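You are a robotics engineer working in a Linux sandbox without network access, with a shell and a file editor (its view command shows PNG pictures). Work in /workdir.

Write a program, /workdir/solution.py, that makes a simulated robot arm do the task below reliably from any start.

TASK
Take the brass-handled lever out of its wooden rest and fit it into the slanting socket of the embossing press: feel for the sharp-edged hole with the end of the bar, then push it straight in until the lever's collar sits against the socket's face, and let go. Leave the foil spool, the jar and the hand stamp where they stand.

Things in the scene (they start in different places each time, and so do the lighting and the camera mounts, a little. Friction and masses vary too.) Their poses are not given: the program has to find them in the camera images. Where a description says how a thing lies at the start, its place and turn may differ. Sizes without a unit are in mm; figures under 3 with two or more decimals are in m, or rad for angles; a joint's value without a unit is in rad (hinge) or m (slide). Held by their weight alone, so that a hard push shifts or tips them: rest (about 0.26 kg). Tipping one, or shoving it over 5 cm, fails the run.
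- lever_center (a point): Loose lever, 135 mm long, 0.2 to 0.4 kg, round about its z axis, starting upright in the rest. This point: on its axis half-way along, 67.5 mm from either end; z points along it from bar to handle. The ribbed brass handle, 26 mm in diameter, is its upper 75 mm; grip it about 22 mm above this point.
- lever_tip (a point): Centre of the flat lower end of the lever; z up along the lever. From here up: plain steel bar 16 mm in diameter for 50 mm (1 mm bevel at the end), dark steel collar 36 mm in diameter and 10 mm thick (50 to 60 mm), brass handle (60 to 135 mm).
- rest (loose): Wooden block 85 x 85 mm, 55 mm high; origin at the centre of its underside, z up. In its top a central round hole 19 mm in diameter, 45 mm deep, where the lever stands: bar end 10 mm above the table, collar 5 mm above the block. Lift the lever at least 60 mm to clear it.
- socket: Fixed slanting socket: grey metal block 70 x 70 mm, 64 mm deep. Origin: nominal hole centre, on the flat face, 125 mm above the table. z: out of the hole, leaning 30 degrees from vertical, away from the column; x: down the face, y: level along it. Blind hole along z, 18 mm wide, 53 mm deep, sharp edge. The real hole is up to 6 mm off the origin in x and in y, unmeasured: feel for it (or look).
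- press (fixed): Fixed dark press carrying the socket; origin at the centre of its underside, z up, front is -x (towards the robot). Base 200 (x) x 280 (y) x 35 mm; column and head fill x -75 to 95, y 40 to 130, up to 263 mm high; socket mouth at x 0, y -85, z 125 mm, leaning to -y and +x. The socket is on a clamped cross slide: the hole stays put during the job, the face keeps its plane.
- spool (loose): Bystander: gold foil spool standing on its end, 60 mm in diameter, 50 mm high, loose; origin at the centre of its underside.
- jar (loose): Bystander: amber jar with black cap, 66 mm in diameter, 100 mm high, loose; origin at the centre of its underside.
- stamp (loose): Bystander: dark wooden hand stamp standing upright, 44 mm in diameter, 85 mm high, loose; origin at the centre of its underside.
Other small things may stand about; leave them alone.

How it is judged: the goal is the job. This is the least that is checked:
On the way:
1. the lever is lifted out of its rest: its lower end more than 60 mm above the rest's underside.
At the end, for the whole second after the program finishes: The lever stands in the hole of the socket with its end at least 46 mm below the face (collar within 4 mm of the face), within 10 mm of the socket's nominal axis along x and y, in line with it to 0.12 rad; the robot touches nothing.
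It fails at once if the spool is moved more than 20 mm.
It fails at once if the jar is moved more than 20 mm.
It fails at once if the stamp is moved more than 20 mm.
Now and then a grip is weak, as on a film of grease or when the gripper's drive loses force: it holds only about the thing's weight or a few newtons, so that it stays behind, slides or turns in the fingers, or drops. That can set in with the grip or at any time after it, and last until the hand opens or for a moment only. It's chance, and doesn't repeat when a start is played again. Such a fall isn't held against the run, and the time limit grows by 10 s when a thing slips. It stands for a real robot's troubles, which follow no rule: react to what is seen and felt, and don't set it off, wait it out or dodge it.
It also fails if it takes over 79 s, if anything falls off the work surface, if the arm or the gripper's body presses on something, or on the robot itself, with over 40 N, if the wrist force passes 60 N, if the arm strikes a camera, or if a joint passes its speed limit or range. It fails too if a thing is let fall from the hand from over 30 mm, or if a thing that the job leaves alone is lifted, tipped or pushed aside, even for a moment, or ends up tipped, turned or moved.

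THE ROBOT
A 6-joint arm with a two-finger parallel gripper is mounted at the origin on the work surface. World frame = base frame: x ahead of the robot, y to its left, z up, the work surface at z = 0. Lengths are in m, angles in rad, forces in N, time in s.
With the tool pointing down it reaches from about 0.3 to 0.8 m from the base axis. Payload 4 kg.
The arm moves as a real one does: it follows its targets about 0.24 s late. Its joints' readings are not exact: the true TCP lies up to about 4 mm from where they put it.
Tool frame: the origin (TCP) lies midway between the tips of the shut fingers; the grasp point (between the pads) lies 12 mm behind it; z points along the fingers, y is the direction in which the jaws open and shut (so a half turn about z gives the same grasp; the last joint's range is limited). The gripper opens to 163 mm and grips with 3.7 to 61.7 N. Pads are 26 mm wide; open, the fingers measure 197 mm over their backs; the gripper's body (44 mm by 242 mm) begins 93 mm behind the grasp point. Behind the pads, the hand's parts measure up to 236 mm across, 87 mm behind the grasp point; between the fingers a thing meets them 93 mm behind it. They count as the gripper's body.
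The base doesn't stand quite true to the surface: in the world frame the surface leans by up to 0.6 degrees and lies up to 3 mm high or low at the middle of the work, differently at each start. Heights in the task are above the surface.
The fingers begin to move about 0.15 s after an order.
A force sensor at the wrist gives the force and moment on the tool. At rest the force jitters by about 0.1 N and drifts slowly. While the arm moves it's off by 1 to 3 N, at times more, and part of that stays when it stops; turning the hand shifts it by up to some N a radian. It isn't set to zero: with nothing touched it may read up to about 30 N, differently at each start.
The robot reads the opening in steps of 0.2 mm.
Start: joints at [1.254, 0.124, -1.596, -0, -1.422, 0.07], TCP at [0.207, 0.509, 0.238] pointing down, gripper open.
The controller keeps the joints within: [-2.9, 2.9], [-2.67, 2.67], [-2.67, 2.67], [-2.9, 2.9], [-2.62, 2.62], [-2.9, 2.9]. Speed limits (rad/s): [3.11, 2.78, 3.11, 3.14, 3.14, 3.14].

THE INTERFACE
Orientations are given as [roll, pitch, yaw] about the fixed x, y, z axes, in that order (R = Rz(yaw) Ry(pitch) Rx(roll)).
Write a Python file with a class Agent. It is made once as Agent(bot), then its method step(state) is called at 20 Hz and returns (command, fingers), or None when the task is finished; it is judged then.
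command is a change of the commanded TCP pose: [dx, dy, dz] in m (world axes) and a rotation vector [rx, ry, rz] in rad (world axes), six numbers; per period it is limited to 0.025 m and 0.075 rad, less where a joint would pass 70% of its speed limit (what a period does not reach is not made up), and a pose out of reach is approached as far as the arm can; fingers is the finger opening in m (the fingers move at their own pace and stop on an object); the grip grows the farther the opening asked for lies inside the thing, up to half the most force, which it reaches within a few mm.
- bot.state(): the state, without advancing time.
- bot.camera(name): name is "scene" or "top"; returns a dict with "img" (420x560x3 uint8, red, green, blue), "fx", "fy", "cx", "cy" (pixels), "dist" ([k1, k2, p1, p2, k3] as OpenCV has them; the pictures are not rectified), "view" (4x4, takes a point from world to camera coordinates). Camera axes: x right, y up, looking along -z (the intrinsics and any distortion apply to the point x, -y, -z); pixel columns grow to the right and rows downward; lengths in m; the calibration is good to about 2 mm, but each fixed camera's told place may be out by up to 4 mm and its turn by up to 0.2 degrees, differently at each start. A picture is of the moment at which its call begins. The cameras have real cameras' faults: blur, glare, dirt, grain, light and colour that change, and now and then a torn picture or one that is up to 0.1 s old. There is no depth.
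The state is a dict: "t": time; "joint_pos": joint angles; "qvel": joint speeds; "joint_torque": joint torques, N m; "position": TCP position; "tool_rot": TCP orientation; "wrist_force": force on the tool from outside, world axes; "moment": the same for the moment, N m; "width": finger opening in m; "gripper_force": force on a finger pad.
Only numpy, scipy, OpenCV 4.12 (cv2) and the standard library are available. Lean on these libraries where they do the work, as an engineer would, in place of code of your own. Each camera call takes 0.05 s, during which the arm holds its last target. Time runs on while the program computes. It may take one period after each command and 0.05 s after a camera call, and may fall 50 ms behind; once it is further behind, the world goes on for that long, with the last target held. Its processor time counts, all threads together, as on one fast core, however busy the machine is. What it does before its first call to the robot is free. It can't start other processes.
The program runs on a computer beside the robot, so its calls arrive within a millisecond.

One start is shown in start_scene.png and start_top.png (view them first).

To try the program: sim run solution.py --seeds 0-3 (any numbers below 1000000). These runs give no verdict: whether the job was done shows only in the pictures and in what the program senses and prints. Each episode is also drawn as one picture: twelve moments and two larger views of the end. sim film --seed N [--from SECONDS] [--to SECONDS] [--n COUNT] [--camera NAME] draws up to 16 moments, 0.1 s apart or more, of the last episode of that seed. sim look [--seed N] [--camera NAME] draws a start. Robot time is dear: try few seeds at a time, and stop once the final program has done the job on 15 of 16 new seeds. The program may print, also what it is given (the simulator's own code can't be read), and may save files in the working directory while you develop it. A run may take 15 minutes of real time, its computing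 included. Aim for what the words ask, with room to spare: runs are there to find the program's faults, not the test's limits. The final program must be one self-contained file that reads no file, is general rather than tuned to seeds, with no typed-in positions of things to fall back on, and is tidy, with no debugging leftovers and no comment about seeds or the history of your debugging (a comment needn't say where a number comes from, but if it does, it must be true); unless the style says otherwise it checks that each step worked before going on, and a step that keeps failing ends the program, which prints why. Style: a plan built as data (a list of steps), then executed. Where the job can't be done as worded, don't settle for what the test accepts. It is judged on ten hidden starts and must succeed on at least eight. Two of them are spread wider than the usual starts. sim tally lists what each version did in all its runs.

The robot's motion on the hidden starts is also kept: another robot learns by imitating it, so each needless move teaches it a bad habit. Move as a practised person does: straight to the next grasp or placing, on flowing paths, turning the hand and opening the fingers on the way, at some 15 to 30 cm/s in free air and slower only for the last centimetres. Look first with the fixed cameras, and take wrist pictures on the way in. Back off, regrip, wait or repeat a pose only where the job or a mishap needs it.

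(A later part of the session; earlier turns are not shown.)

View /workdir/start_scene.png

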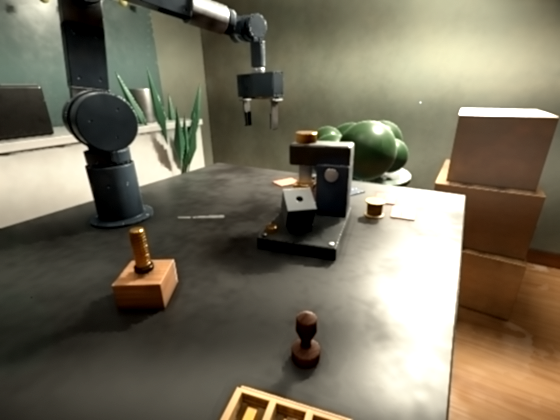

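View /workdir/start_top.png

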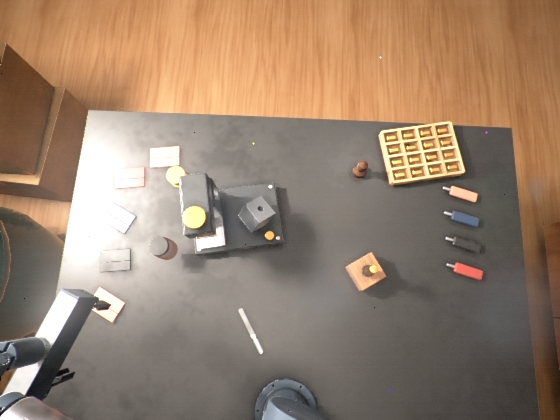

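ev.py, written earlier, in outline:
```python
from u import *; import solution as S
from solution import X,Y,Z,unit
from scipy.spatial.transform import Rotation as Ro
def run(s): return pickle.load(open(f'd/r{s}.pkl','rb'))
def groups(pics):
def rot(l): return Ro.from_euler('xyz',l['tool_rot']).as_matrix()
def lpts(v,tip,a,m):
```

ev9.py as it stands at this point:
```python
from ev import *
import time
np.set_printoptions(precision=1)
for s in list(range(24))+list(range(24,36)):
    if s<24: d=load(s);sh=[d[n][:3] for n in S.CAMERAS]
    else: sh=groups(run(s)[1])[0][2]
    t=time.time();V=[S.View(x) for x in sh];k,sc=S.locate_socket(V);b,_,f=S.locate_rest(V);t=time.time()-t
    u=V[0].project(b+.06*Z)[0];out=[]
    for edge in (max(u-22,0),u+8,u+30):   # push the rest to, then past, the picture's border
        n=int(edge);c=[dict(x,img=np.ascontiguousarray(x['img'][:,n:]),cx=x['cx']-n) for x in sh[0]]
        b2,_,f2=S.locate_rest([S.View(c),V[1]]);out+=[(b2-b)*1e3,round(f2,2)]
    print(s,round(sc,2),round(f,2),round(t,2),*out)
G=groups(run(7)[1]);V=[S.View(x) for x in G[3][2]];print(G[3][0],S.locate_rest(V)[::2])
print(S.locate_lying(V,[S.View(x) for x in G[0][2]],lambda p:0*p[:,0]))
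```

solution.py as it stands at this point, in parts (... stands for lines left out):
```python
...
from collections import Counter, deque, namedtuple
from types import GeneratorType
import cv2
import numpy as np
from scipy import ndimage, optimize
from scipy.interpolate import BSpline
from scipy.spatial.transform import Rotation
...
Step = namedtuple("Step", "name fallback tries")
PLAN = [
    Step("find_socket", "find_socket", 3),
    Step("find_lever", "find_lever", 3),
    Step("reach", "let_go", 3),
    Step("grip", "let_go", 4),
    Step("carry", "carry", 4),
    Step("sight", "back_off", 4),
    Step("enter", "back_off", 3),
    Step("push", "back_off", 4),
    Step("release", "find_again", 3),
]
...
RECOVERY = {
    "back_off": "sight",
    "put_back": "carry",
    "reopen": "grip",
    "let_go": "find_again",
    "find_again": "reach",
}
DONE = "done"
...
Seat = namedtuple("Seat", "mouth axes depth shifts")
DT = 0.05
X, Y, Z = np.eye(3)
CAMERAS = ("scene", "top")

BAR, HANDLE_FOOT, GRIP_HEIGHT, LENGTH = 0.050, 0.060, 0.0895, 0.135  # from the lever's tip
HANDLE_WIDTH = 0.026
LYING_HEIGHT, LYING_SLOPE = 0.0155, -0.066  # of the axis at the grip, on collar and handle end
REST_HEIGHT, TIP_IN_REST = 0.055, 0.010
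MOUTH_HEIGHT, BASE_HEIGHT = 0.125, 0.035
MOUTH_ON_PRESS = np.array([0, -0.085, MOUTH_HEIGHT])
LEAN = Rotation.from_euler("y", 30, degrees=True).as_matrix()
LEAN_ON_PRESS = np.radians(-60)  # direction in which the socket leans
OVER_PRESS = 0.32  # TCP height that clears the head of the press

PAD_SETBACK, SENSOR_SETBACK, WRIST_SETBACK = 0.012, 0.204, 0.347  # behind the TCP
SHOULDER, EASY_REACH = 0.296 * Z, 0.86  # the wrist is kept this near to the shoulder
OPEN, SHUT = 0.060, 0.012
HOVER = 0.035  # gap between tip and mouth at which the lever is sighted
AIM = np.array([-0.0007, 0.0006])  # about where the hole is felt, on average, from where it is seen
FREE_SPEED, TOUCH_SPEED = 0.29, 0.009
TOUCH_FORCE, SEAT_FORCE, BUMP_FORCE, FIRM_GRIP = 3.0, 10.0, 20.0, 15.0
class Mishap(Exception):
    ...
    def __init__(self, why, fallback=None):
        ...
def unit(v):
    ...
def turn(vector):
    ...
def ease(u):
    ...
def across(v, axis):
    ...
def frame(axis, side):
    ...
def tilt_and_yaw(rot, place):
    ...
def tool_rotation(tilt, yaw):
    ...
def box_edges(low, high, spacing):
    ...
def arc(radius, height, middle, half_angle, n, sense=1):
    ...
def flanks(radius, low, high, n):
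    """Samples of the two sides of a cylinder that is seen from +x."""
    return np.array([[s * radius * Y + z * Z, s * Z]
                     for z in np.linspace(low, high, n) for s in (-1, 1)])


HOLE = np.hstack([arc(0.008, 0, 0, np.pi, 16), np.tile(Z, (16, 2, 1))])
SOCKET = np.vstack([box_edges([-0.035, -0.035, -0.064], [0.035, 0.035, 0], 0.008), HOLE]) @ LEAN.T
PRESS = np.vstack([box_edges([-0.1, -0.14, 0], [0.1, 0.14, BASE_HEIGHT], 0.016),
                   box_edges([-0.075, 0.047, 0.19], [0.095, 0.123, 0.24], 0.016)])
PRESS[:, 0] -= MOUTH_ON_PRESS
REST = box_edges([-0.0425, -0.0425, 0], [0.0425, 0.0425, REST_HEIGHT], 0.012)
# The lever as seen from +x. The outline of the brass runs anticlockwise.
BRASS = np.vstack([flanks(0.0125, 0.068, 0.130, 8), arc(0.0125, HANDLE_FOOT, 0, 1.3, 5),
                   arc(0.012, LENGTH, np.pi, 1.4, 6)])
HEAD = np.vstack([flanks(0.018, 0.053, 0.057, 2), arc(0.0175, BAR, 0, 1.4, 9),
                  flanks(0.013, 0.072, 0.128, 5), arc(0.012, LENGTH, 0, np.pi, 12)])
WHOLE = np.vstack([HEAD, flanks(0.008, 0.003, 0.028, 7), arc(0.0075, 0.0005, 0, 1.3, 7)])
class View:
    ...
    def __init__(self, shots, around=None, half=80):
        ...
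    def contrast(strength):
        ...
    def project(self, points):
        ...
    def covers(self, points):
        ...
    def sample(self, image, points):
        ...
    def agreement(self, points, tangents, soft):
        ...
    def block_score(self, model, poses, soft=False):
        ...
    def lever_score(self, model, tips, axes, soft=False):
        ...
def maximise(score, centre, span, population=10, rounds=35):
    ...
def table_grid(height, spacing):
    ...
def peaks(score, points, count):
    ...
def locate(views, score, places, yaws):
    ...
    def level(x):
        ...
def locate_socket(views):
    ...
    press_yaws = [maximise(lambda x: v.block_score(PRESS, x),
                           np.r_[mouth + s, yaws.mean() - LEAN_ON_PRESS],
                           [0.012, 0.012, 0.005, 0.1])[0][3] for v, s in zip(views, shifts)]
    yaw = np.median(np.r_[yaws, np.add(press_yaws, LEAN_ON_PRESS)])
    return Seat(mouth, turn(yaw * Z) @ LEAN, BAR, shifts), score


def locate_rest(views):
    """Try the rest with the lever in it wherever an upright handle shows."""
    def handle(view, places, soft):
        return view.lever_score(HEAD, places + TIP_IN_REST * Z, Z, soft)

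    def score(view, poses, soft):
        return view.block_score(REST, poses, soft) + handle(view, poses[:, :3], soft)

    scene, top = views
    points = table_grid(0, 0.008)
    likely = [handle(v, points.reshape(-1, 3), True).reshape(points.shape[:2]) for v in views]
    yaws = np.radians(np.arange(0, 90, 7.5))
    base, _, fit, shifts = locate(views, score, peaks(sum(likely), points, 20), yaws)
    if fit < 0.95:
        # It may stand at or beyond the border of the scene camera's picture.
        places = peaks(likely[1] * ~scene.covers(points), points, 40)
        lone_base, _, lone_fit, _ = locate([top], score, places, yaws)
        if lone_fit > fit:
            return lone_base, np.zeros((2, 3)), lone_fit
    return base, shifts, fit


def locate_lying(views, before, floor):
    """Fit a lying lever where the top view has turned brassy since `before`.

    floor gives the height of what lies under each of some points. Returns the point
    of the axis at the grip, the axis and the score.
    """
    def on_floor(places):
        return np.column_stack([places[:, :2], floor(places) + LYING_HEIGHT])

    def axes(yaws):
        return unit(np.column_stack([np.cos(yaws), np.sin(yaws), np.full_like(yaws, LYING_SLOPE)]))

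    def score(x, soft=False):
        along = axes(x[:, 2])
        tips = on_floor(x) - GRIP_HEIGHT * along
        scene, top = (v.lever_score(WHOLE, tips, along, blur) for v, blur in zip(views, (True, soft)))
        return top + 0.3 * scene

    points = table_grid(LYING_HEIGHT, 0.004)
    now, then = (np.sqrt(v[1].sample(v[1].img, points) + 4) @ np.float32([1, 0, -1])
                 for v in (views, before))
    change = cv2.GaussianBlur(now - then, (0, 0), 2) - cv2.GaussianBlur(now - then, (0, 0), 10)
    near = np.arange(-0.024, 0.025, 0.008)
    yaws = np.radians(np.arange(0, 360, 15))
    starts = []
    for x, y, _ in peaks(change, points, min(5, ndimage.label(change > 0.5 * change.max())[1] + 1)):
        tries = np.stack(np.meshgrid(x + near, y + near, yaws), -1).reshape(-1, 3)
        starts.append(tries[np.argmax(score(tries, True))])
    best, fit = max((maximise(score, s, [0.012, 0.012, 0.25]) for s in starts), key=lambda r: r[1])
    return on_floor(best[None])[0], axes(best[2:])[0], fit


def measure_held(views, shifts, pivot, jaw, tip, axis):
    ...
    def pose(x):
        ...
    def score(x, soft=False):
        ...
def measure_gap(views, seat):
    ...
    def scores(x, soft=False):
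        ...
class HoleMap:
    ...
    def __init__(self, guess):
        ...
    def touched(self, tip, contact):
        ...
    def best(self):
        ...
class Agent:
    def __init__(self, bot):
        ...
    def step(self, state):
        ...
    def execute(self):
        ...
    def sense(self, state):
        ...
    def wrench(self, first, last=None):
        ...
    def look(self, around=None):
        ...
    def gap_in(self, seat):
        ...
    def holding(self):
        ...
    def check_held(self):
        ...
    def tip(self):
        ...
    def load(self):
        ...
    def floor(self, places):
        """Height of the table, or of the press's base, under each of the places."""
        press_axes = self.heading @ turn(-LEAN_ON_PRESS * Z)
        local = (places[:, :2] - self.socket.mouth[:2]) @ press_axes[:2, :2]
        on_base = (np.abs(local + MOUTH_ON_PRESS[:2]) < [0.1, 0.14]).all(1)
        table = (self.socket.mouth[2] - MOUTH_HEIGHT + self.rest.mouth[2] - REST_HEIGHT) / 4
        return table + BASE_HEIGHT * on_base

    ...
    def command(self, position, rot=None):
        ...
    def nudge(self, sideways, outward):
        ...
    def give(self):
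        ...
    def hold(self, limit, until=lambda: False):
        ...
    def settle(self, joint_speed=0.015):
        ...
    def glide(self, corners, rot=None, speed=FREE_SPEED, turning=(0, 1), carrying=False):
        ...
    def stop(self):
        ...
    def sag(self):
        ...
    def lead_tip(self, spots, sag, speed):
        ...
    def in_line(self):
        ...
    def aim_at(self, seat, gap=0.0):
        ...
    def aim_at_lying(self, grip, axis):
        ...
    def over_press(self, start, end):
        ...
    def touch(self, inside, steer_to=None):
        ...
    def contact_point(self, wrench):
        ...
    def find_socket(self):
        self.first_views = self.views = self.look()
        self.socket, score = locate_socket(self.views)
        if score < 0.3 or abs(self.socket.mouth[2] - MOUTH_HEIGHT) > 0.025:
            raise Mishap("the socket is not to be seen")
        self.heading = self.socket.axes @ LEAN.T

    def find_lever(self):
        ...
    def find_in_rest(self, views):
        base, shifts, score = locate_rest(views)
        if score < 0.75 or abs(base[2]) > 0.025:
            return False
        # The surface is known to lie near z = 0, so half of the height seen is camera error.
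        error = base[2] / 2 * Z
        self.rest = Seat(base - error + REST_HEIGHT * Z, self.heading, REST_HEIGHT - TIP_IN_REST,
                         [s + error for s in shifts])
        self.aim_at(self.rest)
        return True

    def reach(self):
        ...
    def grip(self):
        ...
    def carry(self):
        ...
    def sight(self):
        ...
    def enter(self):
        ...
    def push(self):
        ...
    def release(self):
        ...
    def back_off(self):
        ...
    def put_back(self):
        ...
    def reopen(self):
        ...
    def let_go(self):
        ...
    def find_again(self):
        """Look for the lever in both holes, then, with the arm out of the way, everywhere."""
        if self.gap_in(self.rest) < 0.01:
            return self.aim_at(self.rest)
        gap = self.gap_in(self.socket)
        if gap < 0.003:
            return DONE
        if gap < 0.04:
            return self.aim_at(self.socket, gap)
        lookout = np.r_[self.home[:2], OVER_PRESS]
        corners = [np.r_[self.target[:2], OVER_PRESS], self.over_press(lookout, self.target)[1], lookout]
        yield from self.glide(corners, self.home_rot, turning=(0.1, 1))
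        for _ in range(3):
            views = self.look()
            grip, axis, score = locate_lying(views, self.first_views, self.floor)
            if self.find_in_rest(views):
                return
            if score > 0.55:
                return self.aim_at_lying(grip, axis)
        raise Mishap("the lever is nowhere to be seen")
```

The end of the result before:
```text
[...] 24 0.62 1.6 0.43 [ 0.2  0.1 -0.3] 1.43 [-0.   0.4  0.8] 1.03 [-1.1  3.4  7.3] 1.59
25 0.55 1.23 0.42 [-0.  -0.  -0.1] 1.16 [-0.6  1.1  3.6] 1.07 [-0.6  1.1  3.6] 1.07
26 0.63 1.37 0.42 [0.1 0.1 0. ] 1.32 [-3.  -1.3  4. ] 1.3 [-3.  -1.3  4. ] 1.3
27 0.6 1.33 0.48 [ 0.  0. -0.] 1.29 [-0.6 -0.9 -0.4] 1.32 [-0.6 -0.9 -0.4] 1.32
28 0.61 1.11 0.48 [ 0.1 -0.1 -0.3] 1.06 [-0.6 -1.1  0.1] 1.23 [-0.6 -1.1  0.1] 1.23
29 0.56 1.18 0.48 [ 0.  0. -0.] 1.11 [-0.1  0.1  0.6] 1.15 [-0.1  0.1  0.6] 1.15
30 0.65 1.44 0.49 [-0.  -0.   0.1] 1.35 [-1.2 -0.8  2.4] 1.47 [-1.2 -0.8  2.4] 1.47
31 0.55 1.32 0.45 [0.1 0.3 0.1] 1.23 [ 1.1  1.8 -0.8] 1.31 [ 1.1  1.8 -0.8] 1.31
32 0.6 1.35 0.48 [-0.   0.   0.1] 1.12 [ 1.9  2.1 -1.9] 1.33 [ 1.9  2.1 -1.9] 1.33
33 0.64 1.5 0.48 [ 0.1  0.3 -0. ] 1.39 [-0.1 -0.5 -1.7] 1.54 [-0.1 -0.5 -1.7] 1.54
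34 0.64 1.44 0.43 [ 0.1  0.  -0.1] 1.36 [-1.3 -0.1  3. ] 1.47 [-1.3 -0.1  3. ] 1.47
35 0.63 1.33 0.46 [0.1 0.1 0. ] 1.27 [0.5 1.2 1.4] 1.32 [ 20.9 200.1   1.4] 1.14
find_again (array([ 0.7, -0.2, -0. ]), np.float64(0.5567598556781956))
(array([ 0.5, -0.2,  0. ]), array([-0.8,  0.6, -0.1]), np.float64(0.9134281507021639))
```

```bash
cd /workdir; python3 - <<'E'
from ev import *
d=load(12);V=[S.View(d[n][:3]) for n in S.CAMERAS];v=V[1]
b=np.array([.383,.094,0])
x,f=S.maximise(lambda x:v.block_score(S.REST,x)+v.lever_score(S.HEAD,x[:,:3]+.01*Z,Z),[*b,.8],[.004,.004,1e-5,.8],20,40)
print(x,f,v.block_score(S.REST,x[None]),v.lever_score(S.HEAD,x[:3]+.01*Z,Z), v.project(b), V[0].project(b))
cv2.imwrite('z.png',tile(v,b+.05*Z,np.vstack([lpts(v,b+.01*Z,Z,S.BRASS),S.REST[:,0]@S.turn(x[3]*Z).T+b]),50,7))
E
```

View /workdir/z.png

```text
[0.38 0.09 0.   0.31] 1.2889225614927253 [0.26] [1.03] [264.71 274.53] [235.54 227.19]
```

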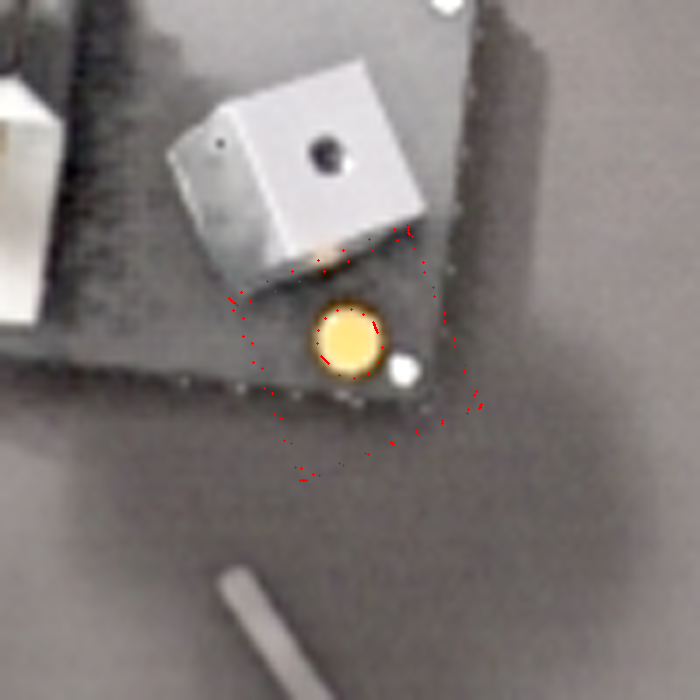

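```bash
cd /workdir; python3 - <<'E'
t=open('solution.py').read()
def rep(a,b):
    global t
    assert t.count(a)==1,a
    t=t.replace(a,b)
def between(a,b,new):
    global t
    i=t.index(a);j=t.index(b,i);t=t[:i]+new+t[j:]
rep('''def locate_rest(views):
    """Try the rest with the lever in it wherever an upright handle shows."""''','''def on_press(points, socket):
    """Whether the points lie over the base of the press that carries the socket."""
    press_axes = socket.axes @ LEAN.T @ turn(-LEAN_ON_PRESS * Z)
    local = (points - socket.mouth) @ press_axes + MOUTH_ON_PRESS
    return (np.abs(local[..., :2]) < BASE_HALF).all(-1)


def locate_rest(views, socket):
    """Try the rest with the lever in it wherever an upright handle shows beside the press."""''')
rep('''    likely = [handle(v, points.reshape(-1, 3), True).reshape(points.shape[:2]) for v in views]
''','''    free = ~on_press(points, socket)
    likely = [free * handle(v, points.reshape(-1, 3), True).reshape(free.shape) for v in views]
''')
rep("MOUTH_HEIGHT, BASE_HEIGHT = 0.125, 0.035","MOUTH_HEIGHT, BASE_HEIGHT, BASE_HALF = 0.125, 0.035, np.array([0.10, 0.14])")
rep("box_edges([-0.1, -0.14, 0], [0.1, 0.14, BASE_HEIGHT], 0.016)","box_edges([*-BASE_HALF, 0], [*BASE_HALF, BASE_HEIGHT], 0.016)")
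between("        press_axes = self.heading","        table = (","")
rep("BASE_HEIGHT * on_base","BASE_HEIGHT * on_press(places, self.socket)")
rep("= locate_rest(views)","= locate_rest(views, self.socket)")
rep('''        self.heading = self.socket.axes @ LEAN.T
''','')
rep('''        self.rest = Seat(base - error + REST_HEIGHT * Z, self.heading, REST_HEIGHT - TIP_IN_REST,
                         [s + error for s in shifts])''','''        # Its axes are the socket's set upright, so that the hand need only tilt on the way.
        self.rest = Seat(base - error + REST_HEIGHT * Z, self.socket.axes @ LEAN.T,
                         REST_HEIGHT - TIP_IN_REST, [s + error for s in shifts])''')
rep("tips = on_floor(x) -","tips = on_floor(x * [1, 1, 0]) -")
rep("return on_floor(best[None])[0]","return on_floor(best[None] * [1, 1, 0])[0]")
rep("return np.column_stack([places[:, :2], floor(places) + LYING_HEIGHT])","return places + np.outer(floor(places) + LYING_HEIGHT, Z)")
open('solution.py','w').write(t)
E
sed -i 's/S.locate_rest(V);t=/S.locate_rest(V,k);t=/; s/V\[1\]\]);out/V[1]],k);out/; s/S.locate_rest(V)\[::2\]/S.locate_rest(V,S.locate_socket(V)[0])[::2]/' ev9.py; python3 ev9.py | awk 'NR==12||NR==13||NR==17||NR==19||NR>35'; awk 'length>100{print FILENAME": "FNR}' solution.py; sed -n '1,75p;235,330p;400,800p' solution.py
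```

```text
11 0.66 1.15 0.4 [ 0.1  0.1 -0.1] 1.11 [0.3 1.8 3.5] 0.97 [0.3 1.8 3.5] 0.97
12 0.67 1.42 0.43 [0.1 0.2 0.2] 1.36 [-0.3 -0.1  0.5] 1.3 [-0.3 -0.1  0.5] 1.3
16 0.58 1.28 0.45 [ 0.  -0.  -0.1] 1.23 [-2.1 -3.2 -2. ] 1.11 [-2.1 -3.2 -2. ] 1.11
18 0.53 1.16 0.47 [0.4 0.6 0.2] 1.09 [-0.2  0.   0.4] 1.01 [-0.2  0.   0.4] 1.01
35 0.63 1.33 0.46 [0.1 0.1 0. ] 1.27 [0.5 1.2 1.4] 1.32 [0.5 1.2 1.4] 1.32
find_again (array([ 0.7, -0.2, -0. ]), np.float64(0.5567598556781956))
(array([ 0.5, -0.2,  0. ]), array([-0.8,  0.6, -0.1]), np.float64(0.9134281507021639))
solution.py: 344
solution.py: 689
solution.py: 729
solution.py: 805
"""Take the lever out of its rest and seat it in the slanting socket of the press.

Edge models of the socket, the rest and the lever are fitted to both fixed cameras.
In front of the socket the lever is measured again, in the hand and against the hole,
so that camera and arm errors cancel; the wrist force finds the rest of the way in.
"""
from collections import Counter, deque, namedtuple
from types import GeneratorType

import cv2
import numpy as np
from scipy import ndimage, optimize
from scipy.interpolate import BSpline
from scipy.spatial.transform import Rotation

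cv2.setNumThreads(1)

# A step names the Agent method that does it, where to go on if it fails, and how often it may.
Step = namedtuple("Step", "name fallback tries")
PLAN = [
    Step("find_socket", "find_socket", 3),
    Step("find_lever", "find_lever", 3),
    Step("reach", "let_go", 3),
    Step("grip", "let_go", 4),
    Step("carry", "carry", 4),
    Step("sight", "back_off", 4),
    Step("enter", "back_off", 3),
    Step("push", "back_off", 4),
    Step("release", "find_again", 3),
]
# Steps that are taken only after a mishap, each with the step that follows it.
RECOVERY = {
    "back_off": "sight",
    "put_back": "carry",
    "reopen": "grip",
    "let_go": "find_again",
    "find_again": "reach",
}
DONE = "done"

# A hole for the lever: its mouth, its axes (z out of it), the depth of the seated lever's tip,
# and for each camera the shift from a point near it to where that camera's calibration puts it.
Seat = namedtuple("Seat", "mouth axes depth shifts")

DT = 0.05
X, Y, Z = np.eye(3)
CAMERAS = ("scene", "top")

BAR, HANDLE_FOOT, GRIP_HEIGHT, LENGTH = 0.050, 0.060, 0.0895, 0.135  # from the lever's tip
HANDLE_WIDTH = 0.026
LYING_HEIGHT, LYING_SLOPE = 0.0155, -0.066  # of the axis at the grip, on collar and handle end
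REST_HEIGHT, TIP_IN_REST = 0.055, 0.010
MOUTH_HEIGHT, BASE_HEIGHT, BASE_HALF = 0.125, 0.035, np.array([0.10, 0.14])
MOUTH_ON_PRESS = np.array([0, -0.085, MOUTH_HEIGHT])
LEAN = Rotation.from_euler("y", 30, degrees=True).as_matrix()
LEAN_ON_PRESS = np.radians(-60)  # direction in which the socket leans
OVER_PRESS = 0.32  # TCP height that clears the head of the press

PAD_SETBACK, SENSOR_SETBACK, WRIST_SETBACK = 0.012, 0.204, 0.347  # behind the TCP
SHOULDER, EASY_REACH = 0.296 * Z, 0.86  # the wrist is kept this near to the shoulder

OPEN, SHUT = 0.060, 0.012
HOVER = 0.035  # gap between tip and mouth at which the lever is sighted
AIM = np.array([-0.0007, 0.0006])  # about where the hole is felt, on average, from where it is seen
FREE_SPEED, TOUCH_SPEED = 0.29, 0.009
TOUCH_FORCE, SEAT_FORCE, BUMP_FORCE, FIRM_GRIP = 3.0, 10.0, 20.0, 15.0


class Mishap(Exception):
    """A step did not work. It may name a better step to go on with than the plan's."""

    def __init__(self, why, fallback=None):
        super().__init__(why)
        self.fallback = fallback


def maximise(score, centre, span, population=10, rounds=35):
    """Best parameters within centre +- span for a score that takes many rows at once."""
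    bounds = np.column_stack([np.subtract(centre, span), np.add(centre, span)])
    result = optimize.differential_evolution(
        lambda x: -score(x.T), bounds, x0=centre, popsize=population, maxiter=rounds, tol=1e-3,
        vectorized=True, updating="deferred", polish=False, seed=0)
    return result.x, -result.fun


def table_grid(height, spacing):
    x, y = np.meshgrid(np.arange(0.2, 0.85, spacing), np.arange(-0.56, 0.5, spacing), indexing="ij")
    return np.dstack([x, y, np.full_like(x, height)])


def peaks(score, points, count):
    tops = np.flatnonzero(score == ndimage.maximum_filter(score, 5))
    return points.reshape(-1, 3)[tops[np.argsort(-score.flat[tops])[:count]]]


def locate(views, score, places, yaws):
    """Fit a thing on the table, starting from likely places.

    Returns its position, its yaw in each camera, its score, and each camera's shift.
    """
    poses = np.array([[*p + dz * Z, yaw] for p in places for dz in (-0.005, 0.005) for yaw in yaws])
    start = poses[np.argmax(sum(score(v, poses, True) for v in views))]

    def level(x):
        return np.insert(np.atleast_2d(x), 2, start[2], axis=1)

    fits = [maximise(lambda x: score(v, level(x), False), start[[0, 1, 3]], [0.02, 0.02, 0.2])
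            for v in views]
    found = np.vstack([level(x) for x, _ in fits])
    rays = [unit(p - v.eye) for v, p in zip(views, found[:, :3])]
    squares = [np.eye(3) - np.outer(r, r) for r in rays]
    # Where the sight lines meet. With a single camera the nominal height decides.
    nominal = 1e-3 * np.outer(Z, Z)
    position = np.linalg.solve(sum(squares) + nominal, nominal @ places[0]
                               + sum(s @ p for s, p in zip(squares, found[:, :3])))
    shifts = [s @ (p - position) for s, p in zip(squares, found[:, :3])]
    return position, found[:, 3], np.mean([s for _, s in fits]), shifts


def locate_socket(views):
    """Try the socket's model wherever both cameras see a dark spot at the mouth's height."""
    points = table_grid(MOUTH_HEIGHT, 0.003)
    ring = cv2.circle(np.zeros((13, 13), np.uint8), (6, 6), 6, 1)
    spots = 0
    for view in views:
        grey = cv2.GaussianBlur(np.log(view.sample(view.img, points).mean(2) + 8), (0, 0), 1.2)
        depth = np.sqrt(np.maximum(cv2.erode(grey, ring) - grey, 0))
        spots = spots + cv2.GaussianBlur(cv2.dilate(depth, np.ones((3, 3))), (0, 0), 1)
    mouth, yaws, score, shifts = locate(
        views, lambda v, poses, soft: v.block_score(SOCKET, poses, soft),
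        peaks(spots, points, 20), np.radians(np.arange(-180, 180, 8)))
    # The long edges of the press tell the yaw better than the small block alone.
    press_yaws = [maximise(lambda x: v.block_score(PRESS, x),
                           np.r_[mouth + s, yaws.mean() - LEAN_ON_PRESS],
                           [0.012, 0.012, 0.005, 0.1])[0][3] for v, s in zip(views, shifts)]
    yaw = np.median(np.r_[yaws, np.add(press_yaws, LEAN_ON_PRESS)])
    return Seat(mouth, turn(yaw * Z) @ LEAN, BAR, shifts), score


def on_press(points, socket):
    """Whether the points lie over the base of the press that carries the socket."""
    press_axes = socket.axes @ LEAN.T @ turn(-LEAN_ON_PRESS * Z)
    local = (points - socket.mouth) @ press_axes + MOUTH_ON_PRESS
    return (np.abs(local[..., :2]) < BASE_HALF).all(-1)


def locate_rest(views, socket):
    """Try the rest with the lever in it wherever an upright handle shows beside the press."""
    def handle(view, places, soft):
        return view.lever_score(HEAD, places + TIP_IN_REST * Z, Z, soft)

    def score(view, poses, soft):
        return view.block_score(REST, poses, soft) + handle(view, poses[:, :3], soft)

    scene, top = views
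    points = table_grid(0, 0.008)
    free = ~on_press(points, socket)
    likely = [free * handle(v, points.reshape(-1, 3), True).reshape(free.shape) for v in views]
    yaws = np.radians(np.arange(0, 90, 7.5))
    base, _, fit, shifts = locate(views, score, peaks(sum(likely), points, 20), yaws)
    if fit < 0.95:
        # It may stand at or beyond the border of the scene camera's picture.
        places = peaks(likely[1] * ~scene.covers(points), points, 40)
        lone_base, _, lone_fit, _ = locate([top], score, places, yaws)
        if lone_fit > fit:
            return lone_base, np.zeros((2, 3)), lone_fit
    return base, shifts, fit


def locate_lying(views, before, floor):
    """Fit a lying lever where the top view has turned brassy since `before`.
    x, _ = maximise(lambda x: scores(x).sum(0), start, [0.003, 0.003, 0.006, 0.05, 0.05], 8, 25)
    return x[2] if scores(x[None]).max() > 0.5 else np.inf


class HoleMap:
    """Where on the face the hole may lie, given a first guess and the touches so far."""

    def __init__(self, guess):
        ticks = np.arange(-0.011, 0.0111, 0.0005)
        self.spots = guess + np.dstack(np.meshgrid(ticks, ticks, indexing="ij"))
        off = np.linalg.norm(self.spots - guess, axis=2)
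        self.odds = np.exp(-(off / 0.003) ** 2) + 0.03 * np.exp(-(off / 0.007) ** 2)
        self.touches = 0

    def touched(self, tip, contact):
        """The hole is not under the tip, and likelier on the side away from the contact.

        The contact points share one error, so each further one counts for less.
        """
        self.touches += 1
        away = tip - self.spots
        self.odds *= 0.03 + ease((np.linalg.norm(away, axis=2) - 0.001) / 0.0015)
        self.odds *= np.exp(np.clip(unit(away) @ contact / 0.012, -1, 1) / np.sqrt(self.touches))

    def best(self):
        return self.spots.reshape(-1, 2)[np.argmax(ndimage.gaussian_filter(self.odds, 1.6))]


# ---------------------------------------------------------------- the robot's program

class Agent:
    def __init__(self, bot):
        self.bot = bot
        self.wrenches = deque(maxlen=20)
        self.sense(bot.state())
        self.target, self.target_rot = self.position.copy(), self.rot.copy()
        self.home, self.home_rot = self.target, self.target_rot
        self.fingers, self.usual_force = self.state["width"], self.force
        self.failures = Counter()
        self.commands = self.execute()

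    def step(self, state):
        self.sense(state)
        return next(self.commands, None)

    def execute(self):
        """Run the plan. A step may name the one to follow; a failed one leads to its fallback."""
        names = [step.name for step in PLAN]
        following = dict(zip(names, names[1:] + [DONE])) | RECOVERY
        steps, name = dict(zip(names, PLAN)), names[0]
        while name != DONE:
            try:
                outcome = getattr(self, name)()
                if isinstance(outcome, GeneratorType):
                    outcome = yield from outcome
                name = outcome or following[name]
            except Mishap as mishap:
                print(f"{self.state['t']:.1f} s, {name}: {mishap}")
                self.failures[name] += 1
                if name not in steps or self.failures[name] >= steps[name].tries:
                    print(f"Giving up: {name} does not succeed.")
                    return
                name = mishap.fallback or steps[name].fallback
        print("The lever is seated in the socket.")

    # ---- sensing

    def sense(self, state):
        self.state = state
        self.position = np.array(state["position"])
        self.rot = Rotation.from_euler("xyz", state["tool_rot"]).as_matrix()
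        self.force = np.array(state["wrist_force"])
        self.wrenches.append(np.r_[self.force, state["moment"]])

    def wrench(self, first, last=None):
        """Mean force and moment over a slice of the latest readings."""
        return np.array(self.wrenches)[first:last].mean(0)

    def look(self, around=None):
        shots = [[self.bot.camera(name) for name in CAMERAS] for _ in range(3)]
        self.sense(self.bot.state())
        return [View(series, around) for series in zip(*shots)]

    def gap_in(self, seat):
        return measure_gap(self.look(seat.mouth + 0.06 * seat.axes[:, 2]), seat)

    def holding(self):
        return abs(self.state["width"] - HANDLE_WIDTH) < 0.004

    def check_held(self):
        if not self.holding():
            raise Mishap("the lever has left the fingers", "let_go")

    def tip(self):
        """The held lever's tip in the frame of the hole it is bound for."""
        return (self.position + self.rot @ self.held_tip - self.seat.mouth) @ self.seat.axes

    def load(self):
        """The contact force in that frame."""
        return (self.force - self.free_force) @ self.seat.axes

    def floor(self, places):
        """Height of the table, or of the press's base, under each of the places."""
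        table = (self.socket.mouth[2] - MOUTH_HEIGHT + self.rest.mouth[2] - REST_HEIGHT) / 4
        return table + BASE_HEIGHT * on_press(places, self.socket)

    # ---- moving

    def command(self, position, rot=None):
        rot = self.target_rot if rot is None else rot
        change = np.r_[position - self.target,
                       Rotation.from_matrix(rot @ self.target_rot.T).as_rotvec()]
        self.target, self.target_rot = position, rot
        return change, self.fingers

    def nudge(self, sideways, outward):
        """One period's motion at a velocity given in the hole's frame."""
        return self.command(self.target + self.seat.axes @ np.r_[sideways, outward] * DT)

    def give(self):
        """Sideways velocity that yields to the wall of the hole."""
        side = self.load()[:2]
        return unit(side) * np.clip(0.0007 * (np.linalg.norm(side) - 1), 0, 0.006)

    def hold(self, limit, until=lambda: False):
        for _ in range(round(limit / DT)):
            if until():
                return
            yield self.command(self.target)

    def settle(self, joint_speed=0.015):
        yield from self.hold(0.15)
        yield from self.hold(0.6, lambda: np.abs(self.state["qvel"]).max() < joint_speed)
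        # Motion that the controller could not make is not made up, so go on from where the arm is.
        astray = Rotation.from_matrix(self.rot @ self.target_rot.T).magnitude()
        if np.linalg.norm(self.position - self.target) > 0.006 or astray > 0.02:
            yield from self.hold(0.4)
            self.target, self.target_rot = self.position, self.rot

    def glide(self, corners, rot=None, speed=FREE_SPEED, turning=(0, 1), carrying=False):
        """Lead the TCP, or the carried lever's tip, along a rounded polyline.

        The hand turns to rot on the share of the way that `turning` gives.
        """
        point = self.held_tip if carrying else np.zeros(3)
        corners = np.array([self.target + self.target_rot @ point, *corners])
        first = tilt_and_yaw(self.target_rot, corners[0])
        swing = 0 * first if rot is None else tilt_and_yaw(rot, corners[-1]) - first
        degree = min(2, len(corners) - 1)
        knots = np.pad(np.linspace(0, 1, len(corners) - degree + 1), degree, "edge")
        curve = BSpline(knots, corners, degree)(np.linspace(0, 1, 300))
        run = np.r_[0, np.cumsum(np.linalg.norm(np.diff(curve, axis=0), axis=1))]
        cruise = max(run[-1] / speed, 1.2 * np.linalg.norm(swing) / (turning[1] - turning[0]), 0.1)
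        ramp = min(0.6, np.sqrt(0.6 * cruise))
        times = np.arange(DT / 2, cruise + ramp, DT)
        pace = np.cumsum(ease(times / ramp) * ease((cruise + ramp - times) / ramp))
        limit = BUMP_FORCE + np.linalg.norm(self.force - self.usual_force)
        for done in pace / pace[-1]:
            if carrying:
                self.check_held()
            if np.linalg.norm(self.force - self.usual_force) > limit:
                yield from self.stop()
                raise Mishap("the hand has run into something")
            self.usual_force = 0.97 * self.usual_force + 0.03 * self.force
            angles = first + ease((done - turning[0]) / (turning[1] - turning[0])) * swing
            now = tool_rotation(angles[:3], angles[3])
            place = np.array([np.interp(done * run[-1], run, c) for c in curve.T])
            yield self.command(place - now @ point, now)

    def stop(self):
        """Take the target back to where the arm is now."""
        gap = self.position - self.target
        periods = int(np.linalg.norm(gap) / 0.018) + 1
        for _ in range(periods):
            yield self.command(self.target + gap / periods)

    def sag(self):
        """How far the arm stands beside its target, across the hole's axis."""
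        return across(self.target - self.position, self.seat.axes[:, 2])

    def lead_tip(self, spots, sag, speed):
        """Lead the tip, in line with the hole, by spots given in the hole's frame."""
        corners = self.seat.mouth + sag + np.array(spots) @ self.seat.axes.T
        yield from self.glide(corners, self.in_line(), speed, carrying=True)

    def in_line(self):
        """The tool's orientation that puts the held lever in line with the hole, jaws level."""
        return self.seat.axes @ frame(self.held_axis, self.held_side).T

    def aim_at(self, seat, gap=0.0):
        """Plan the grasp of the lever where it stands in a hole.

        The hand is slanted against the socket's lean as far as it must be to reach the socket.
        """
        for slant in np.radians(np.arange(0, 31, 2)):
            back = self.socket.axes @ turn(-slant * Y)[:, 2]
            grip = self.socket.mouth + (GRIP_HEIGHT + HOVER + 0.02) * self.socket.axes[:, 2]
            if np.linalg.norm(grip + (WRIST_SETBACK - PAD_SETBACK) * back - SHOULDER) < EASY_REACH:
                break
        self.source, self.lever_axis, self.way_out = seat, seat.axes[:, 2], seat.axes[:, 2]
        self.lever_tip = seat.mouth + (gap - seat.depth) * self.lever_axis
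        self.grasp_point = self.lever_tip + GRIP_HEIGHT * self.lever_axis
        self.grasp_rot = seat.axes @ turn(-slant * Y) @ frame(-Z, -Y)

    def aim_at_lying(self, grip, axis):
        """Plan the grasp of a lying lever, the hand slanted towards the handle's end.

        Towards the robot's base it is slanted less, to keep the wrist from straightening.
        """
        self.source, self.lever_axis, self.way_out = None, axis, Z
        self.lever_tip = grip - GRIP_HEIGHT * axis
        self.grasp_point = grip + 0.007 * Z
        outward, side = unit(across(grip, Z)), unit(np.cross(Z, axis))
        slant = np.radians(np.interp(axis @ outward, [-0.7, 0], [28, 45]))
        jaws = -side if axis @ outward > 0 else side
        self.grasp_rot = frame(turn(slant * side) @ -Z, jaws)

    def over_press(self, start, end):
        """Corners of a way from the home side of the press to the other."""
        rise, middle = start + 0.05 * (end - start), start + 0.55 * (end - start)
        return [np.r_[rise[:2], OVER_PRESS], np.r_[max(middle[0], 0.42), middle[1], OVER_PRESS]]

    def touch(self, inside, steer_to=None):
        """Lower the tip. True once it is deeper than `inside`, False if it stays on the face."""
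        stopped = 0
        for _ in range(round(6 / DT)):
            self.check_held()
            tip, load = self.tip(), self.load()
            side = np.linalg.norm(load[:2])
            if tip[2] < inside:
                return True
            # A push that is much to the side comes from the bevel, which is let slide in.
            pressing = load[2] - 1.5 * side > TOUCH_FORCE or load[2] > 1.4 * SEAT_FORCE
            stopped = stopped + 1 if pressing else 0
            if stopped > 5:
                return False
            if pressing or side > 1.2:
                steer_to = None
            steer = 0 if steer_to is None else 1.5 * (steer_to - tip[:2])
            yield self.nudge(steer + self.give(), 0 if pressing else -TOUCH_SPEED)
        raise Mishap("the tip does not come down")

    def contact_point(self, wrench):
        """Where on the bar's end a wrench acts, from the middle of that end."""
        arm = self.rot @ (self.held_tip * [1, 0, 1] + SENSOR_SETBACK * Z)
        moment = (wrench[3:] - np.cross(arm, wrench[:3])) @ self.seat.axes
        return np.array([-moment[1], moment[0]]) / max(wrench[:3] @ self.seat.axes[:, 2], 8)

    # ---- the steps of the plan

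    def find_socket(self):
        self.first_views = self.views = self.look()
        self.socket, score = locate_socket(self.views)
        if score < 0.3 or abs(self.socket.mouth[2] - MOUTH_HEIGHT) > 0.025:
            raise Mishap("the socket is not to be seen")

    def find_lever(self):
        views, self.views = self.views or self.look(), None
        if not self.find_in_rest(views):
            raise Mishap("the lever is not to be seen in its rest")

    def find_in_rest(self, views):
        base, shifts, score = locate_rest(views, self.socket)
        if score < 0.75 or abs(base[2]) > 0.025:
            return False
        # The surface is known to lie near z = 0, so half of the height seen is camera error.
        error = base[2] / 2 * Z
        # Its axes are the socket's set upright, so that the hand need only tilt on the way.
        self.rest = Seat(base - error + REST_HEIGHT * Z, self.socket.axes @ LEAN.T,
                         REST_HEIGHT - TIP_IN_REST, [s + error for s in shifts])
        self.aim_at(self.rest)
        return True

    def reach(self):
        grasp = self.grasp_point + PAD_SETBACK * self.grasp_rot[:, 2]
        if self.target[1] > self.socket.mouth[1] + 0.15:
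            corners = self.over_press(self.target, grasp) + [np.r_[grasp[:2], 0.26]]
        else:
            height = max((self.target - grasp) @ self.way_out, 0.075)
            corners = [grasp + height * self.way_out]
        self.fingers = OPEN
        yield from self.glide(corners + [grasp + 0.02 * self.way_out, grasp], self.grasp_rot,
                              turning=(0, 0.85))
        yield from self.hold(1.0, lambda: np.linalg.norm(self.position - grasp) < 0.005)
        if np.linalg.norm(self.position - grasp) > 0.006:
            raise Mishap("the hand has not arrived at the lever")

    def grip(self):
        self.fingers = SHUT
        yield from self.hold(1.0, lambda: self.holding() and self.state["gripper_force"] > FIRM_GRIP)
        yield from self.hold(0.1)
        if not self.holding():
            raise Mishap("the handle is not between the fingers")
        if self.state["gripper_force"] < FIRM_GRIP:
            raise Mishap("the grip is weak", "reopen")
        # The jaws centre the lever and square it to themselves.
        self.held_tip = self.rot.T @ (self.lever_tip - self.position) * [1, 0, 1]
        self.held_axis = unit(self.rot.T @ self.lever_axis * [1, 0, 1])
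        # Of the two ways round, take the one in which a slanted hand stands the more upright.
        self.held_side = Y if self.held_axis[0] < -0.3 else -Y
        self.seat, self.slips = self.socket, 0
        if self.source is self.socket:
            self.free_force = self.wrench(-3)[:3]
            return "push"

    def carry(self):
        mouth, out = self.seat.mouth, self.seat.axes[:, 2]
        start = self.target + self.target_rot @ self.held_tip
        corners = [start + 0.02 * Z, np.r_[start[:2], max(0.16, start[2] + 0.03)],
                   mouth + (HOVER + 0.04) * out, mouth + HOVER * out]
        yield from self.glide(corners, self.in_line(), 0.25, (0.2, 0.95), carrying=True)
        yield from self.settle()

    def sight(self):
        """Measure how the lever sits in the hand, with the cameras that found the hole."""
        pivot = self.position - PAD_SETBACK * self.rot[:, 2]
        views = self.look(self.position)
        self.check_held()
        tip, axis, slid, swung, score = measure_held(
            views, self.seat.shifts, pivot, self.rot[:, 1],
            self.position + self.rot @ self.held_tip, self.rot @ self.held_axis)
        if score < 0.2:
            raise Mishap("the lever is not to be seen in the hand")
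        self.held_tip, self.held_axis = self.rot.T @ (tip - self.position), self.rot.T @ axis
        self.slips += abs(slid) > 0.012 or abs(swung) > 0.12
        if self.seat is self.socket and (abs(swung) > 0.22 or self.slips > 1):
            raise Mishap("the lever is slipping in the fingers", "put_back")

    def enter(self):
        """Put the tip into the hole; if it lands on the face, feel for the hole in light touches."""
        self.free_force = self.wrench(-3)[:3]
        yield from self.lead_tip([[*AIM, 0.014], [*AIM, 0.004]], self.sag(), 0.07)
        if (yield from self.touch(-0.007, AIM)):
            return
        # A tip that meets the face early or late was misjudged along the scene camera's sight line.
        sag, face = self.sag(), self.tip()[2]
        eye = (self.first_views[0].eye - self.seat.mouth) @ self.seat.axes
        chances = HoleMap(AIM + np.clip(0.7 * face * eye[:2] / eye[2], -0.004, 0.004))
        for _ in range(16 if self.failures["enter"] else 7):
            tip = self.tip()[:2]
            chances.touched(tip, self.contact_point(self.wrench(-5) - self.wrench(-15, -7)))
            spot = chances.best()
            hop = [[*tip, face + 0.008], [*spot, face + 0.009], [*spot, face + 0.003]]
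            yield from self.lead_tip(hop, sag, 0.035)
            if (yield from self.touch(face - 0.003)):
                return
        raise Mishap("the tip has not found the hole")

    def push(self):
        """Push straight in, yielding sideways, until the lever is seated."""
        pressed = 0
        for _ in range(round(8 / DT)):
            self.check_held()
            left, load = self.seat.depth + self.tip()[2], self.load()
            pressed = pressed + 1 if load[2] > 0.7 * SEAT_FORCE else 0
            if left < -0.008 or pressed > (1 if left < 0.005 else 12):
                break
            speed = np.clip(2.0 * (left - 0.003), TOUCH_SPEED, 0.04)
            yield self.nudge(self.give(), -speed * np.clip(1 - load[2] / SEAT_FORCE, -0.2, 1))
        gap = self.gap_in(self.seat)
        if gap < (0.008 if abs(left) < 0.003 else 0.003):
            return
        if left < 0.005 and gap < 0.03:
            raise Mishap("the fingers have slid down the handle", "let_go")
        raise Mishap("the lever has not gone home")

    def release(self):
        yield from self.let_go()
        if self.seat is self.rest:
            return "find_again"
        if self.gap_in(self.socket) > 0.005:
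            raise Mishap("the lever has not stayed seated")

    # ---- recovery steps

    def back_off(self):
        rise = max(HOVER - self.tip()[2], 0.002)
        yield from self.glide([self.target + rise * self.seat.axes[:, 2]], speed=0.08)
        yield from self.settle()

    def put_back(self):
        """Stand the lever in its rest again, to take a fresh grip there."""
        self.seat = self.rest

    def reopen(self):
        self.fingers = OPEN
        yield from self.hold(1.0, lambda: self.state["width"] > HANDLE_WIDTH + 0.008)
        if self.state["width"] < HANDLE_WIDTH + 0.008:
            raise Mishap("the fingers do not open")

    def let_go(self):
        yield from self.reopen()
        yield from self.glide([self.target - 0.075 * self.target_rot[:, 2]], speed=0.2)
        yield from self.settle(0.05)

    def find_again(self):
        """Look for the lever in both holes, then, with the arm out of the way, everywhere."""
        if self.gap_in(self.rest) < 0.01:
            return self.aim_at(self.rest)
        gap = self.gap_in(self.socket)
        if gap < 0.003:
```

```bash
cd /workdir; python3 - <<'E'
t=open('solution.py').read()
def rep(a,b):
    global t
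    assert t.count(a)==1,a
    t=t.replace(a,b)
rep("if score < 0.3 or","if score < 0.35 or")
rep('''        scene, top = (v.lever_score(WHOLE, tips, along, blur) for v, blur in zip(views, (True, soft)))
        return top + 0.3 * scene
''','''        return (top.lever_score(WHOLE, tips, along, soft)
                + 0.3 * scene.lever_score(WHOLE, tips, along, True))
''')
rep('''    now, then = (np.sqrt(v[1].sample(v[1].img, points) + 4) @ np.float32([1, 0, -1])
                 for v in (views, before))
''','''    now, then = (np.sqrt(v.sample(v.img, points) + 4) @ np.float32([1, 0, -1])
                 for v in (top, before))
''')
rep('''    def on_floor(places):''','''    scene, top = views

    def on_floor(places):''')
rep("where the top view has turned brassy since `before`.","where the top view has turned brassy since the top view `before`.")
rep("locate_lying(views, self.first_views, self.floor)","locate_lying(views, self.first_views[1], self.floor)")
rep('''    for x, y, _ in peaks(change, points, min(5, ndimage.label(change > 0.5 * change.max())[1] + 1)):
''','''    _, patches = ndimage.label(change > 0.5 * change.max())
    for x, y, _ in peaks(change, points, min(patches + 1, 5)):
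''')
rep('''        yield from self.hold(1.0, lambda: self.holding() and self.state["gripper_force"] > FIRM_GRIP)
''','''        yield from self.hold(1.0, lambda: self.state["gripper_force"] > FIRM_GRIP)
''')
rep('"""Put the tip into the hole; if it lands on the face, feel for the hole in light touches."""','"""Put the tip into the hole; if it lands on the face, feel for it in light touches."""')
rep('''        corners = [np.r_[self.target[:2], OVER_PRESS], self.over_press(lookout, self.target)[1], lookout]
        yield from self.glide(corners, self.home_rot, turning=(0.1, 1))''','''        up, (_, middle) = np.r_[self.target[:2], OVER_PRESS], self.over_press(lookout, self.target)
        yield from self.glide([up, middle, lookout], self.home_rot, turning=(0.1, 1))''')
rep('''        if gap < (0.008 if abs(left) < 0.003 else 0.003):
            return
''','''        felt_home = pressed and abs(left) < 0.003
        if gap < 0.003 or felt_home and not 0.008 < gap < np.inf:
            return
''')
open('solution.py','w').write(t)
E
awk 'length>100{print FILENAME": "FNR}' solution.py; tail -22 solution.py
sed -i 's/S.locate_lying(V,\[S.View(x) for x in G\[0\]\[2\]\]/S.locate_lying(V,S.View(G[0][2][1])/; s/list(range(24))+list(range(24,36))/[0]/' ev9.py; python3 ev9.py && sim run solution.py --seeds 100
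```

```text
        yield from self.settle(0.05)

    def find_again(self):
        """Look for the lever in both holes, then, with the arm out of the way, everywhere."""
        if self.gap_in(self.rest) < 0.01:
            return self.aim_at(self.rest)
        gap = self.gap_in(self.socket)
        if gap < 0.003:
            return DONE
        if gap < 0.04:
            return self.aim_at(self.socket, gap)
        lookout = np.r_[self.home[:2], OVER_PRESS]
        up, (_, middle) = np.r_[self.target[:2], OVER_PRESS], self.over_press(lookout, self.target)
        yield from self.glide([up, middle, lookout], self.home_rot, turning=(0.1, 1))
        for _ in range(3):
            views = self.look()
            grip, axis, score = locate_lying(views, self.first_views[1], self.floor)
            if self.find_in_rest(views):
                return
            if score > 0.55:
                return self.aim_at_lying(grip, axis)
        raise Mishap("the lever is nowhere to be seen")
0 0.52 1.4 0.52 [-0.   0.   0.1] 1.31 [ 2.5  0.8 -4.1] 1.4 [ 2.5  0.8 -4.1] 1.4
find_again (array([ 0.7, -0.2, -0. ]), np.float64(0.5567598556781956))
(array([ 0.5, -0.2,  0. ]), array([-0.8,  0.6, -0.1]), np.float64(0.9134281507021639))
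seed 100: ran (16.41 s, 0.61 s of it while the program computed)
  peaks (forces smoothed over 0.04 s; joint_speed as a share of its limit): {'wrist_N': 19.14, 'joint_speed': 0.23}
  printed:
    The lever is seated in the socket.
seed 100 drawn, picture: /workdir/pics/film_81_100.png
1 run
```

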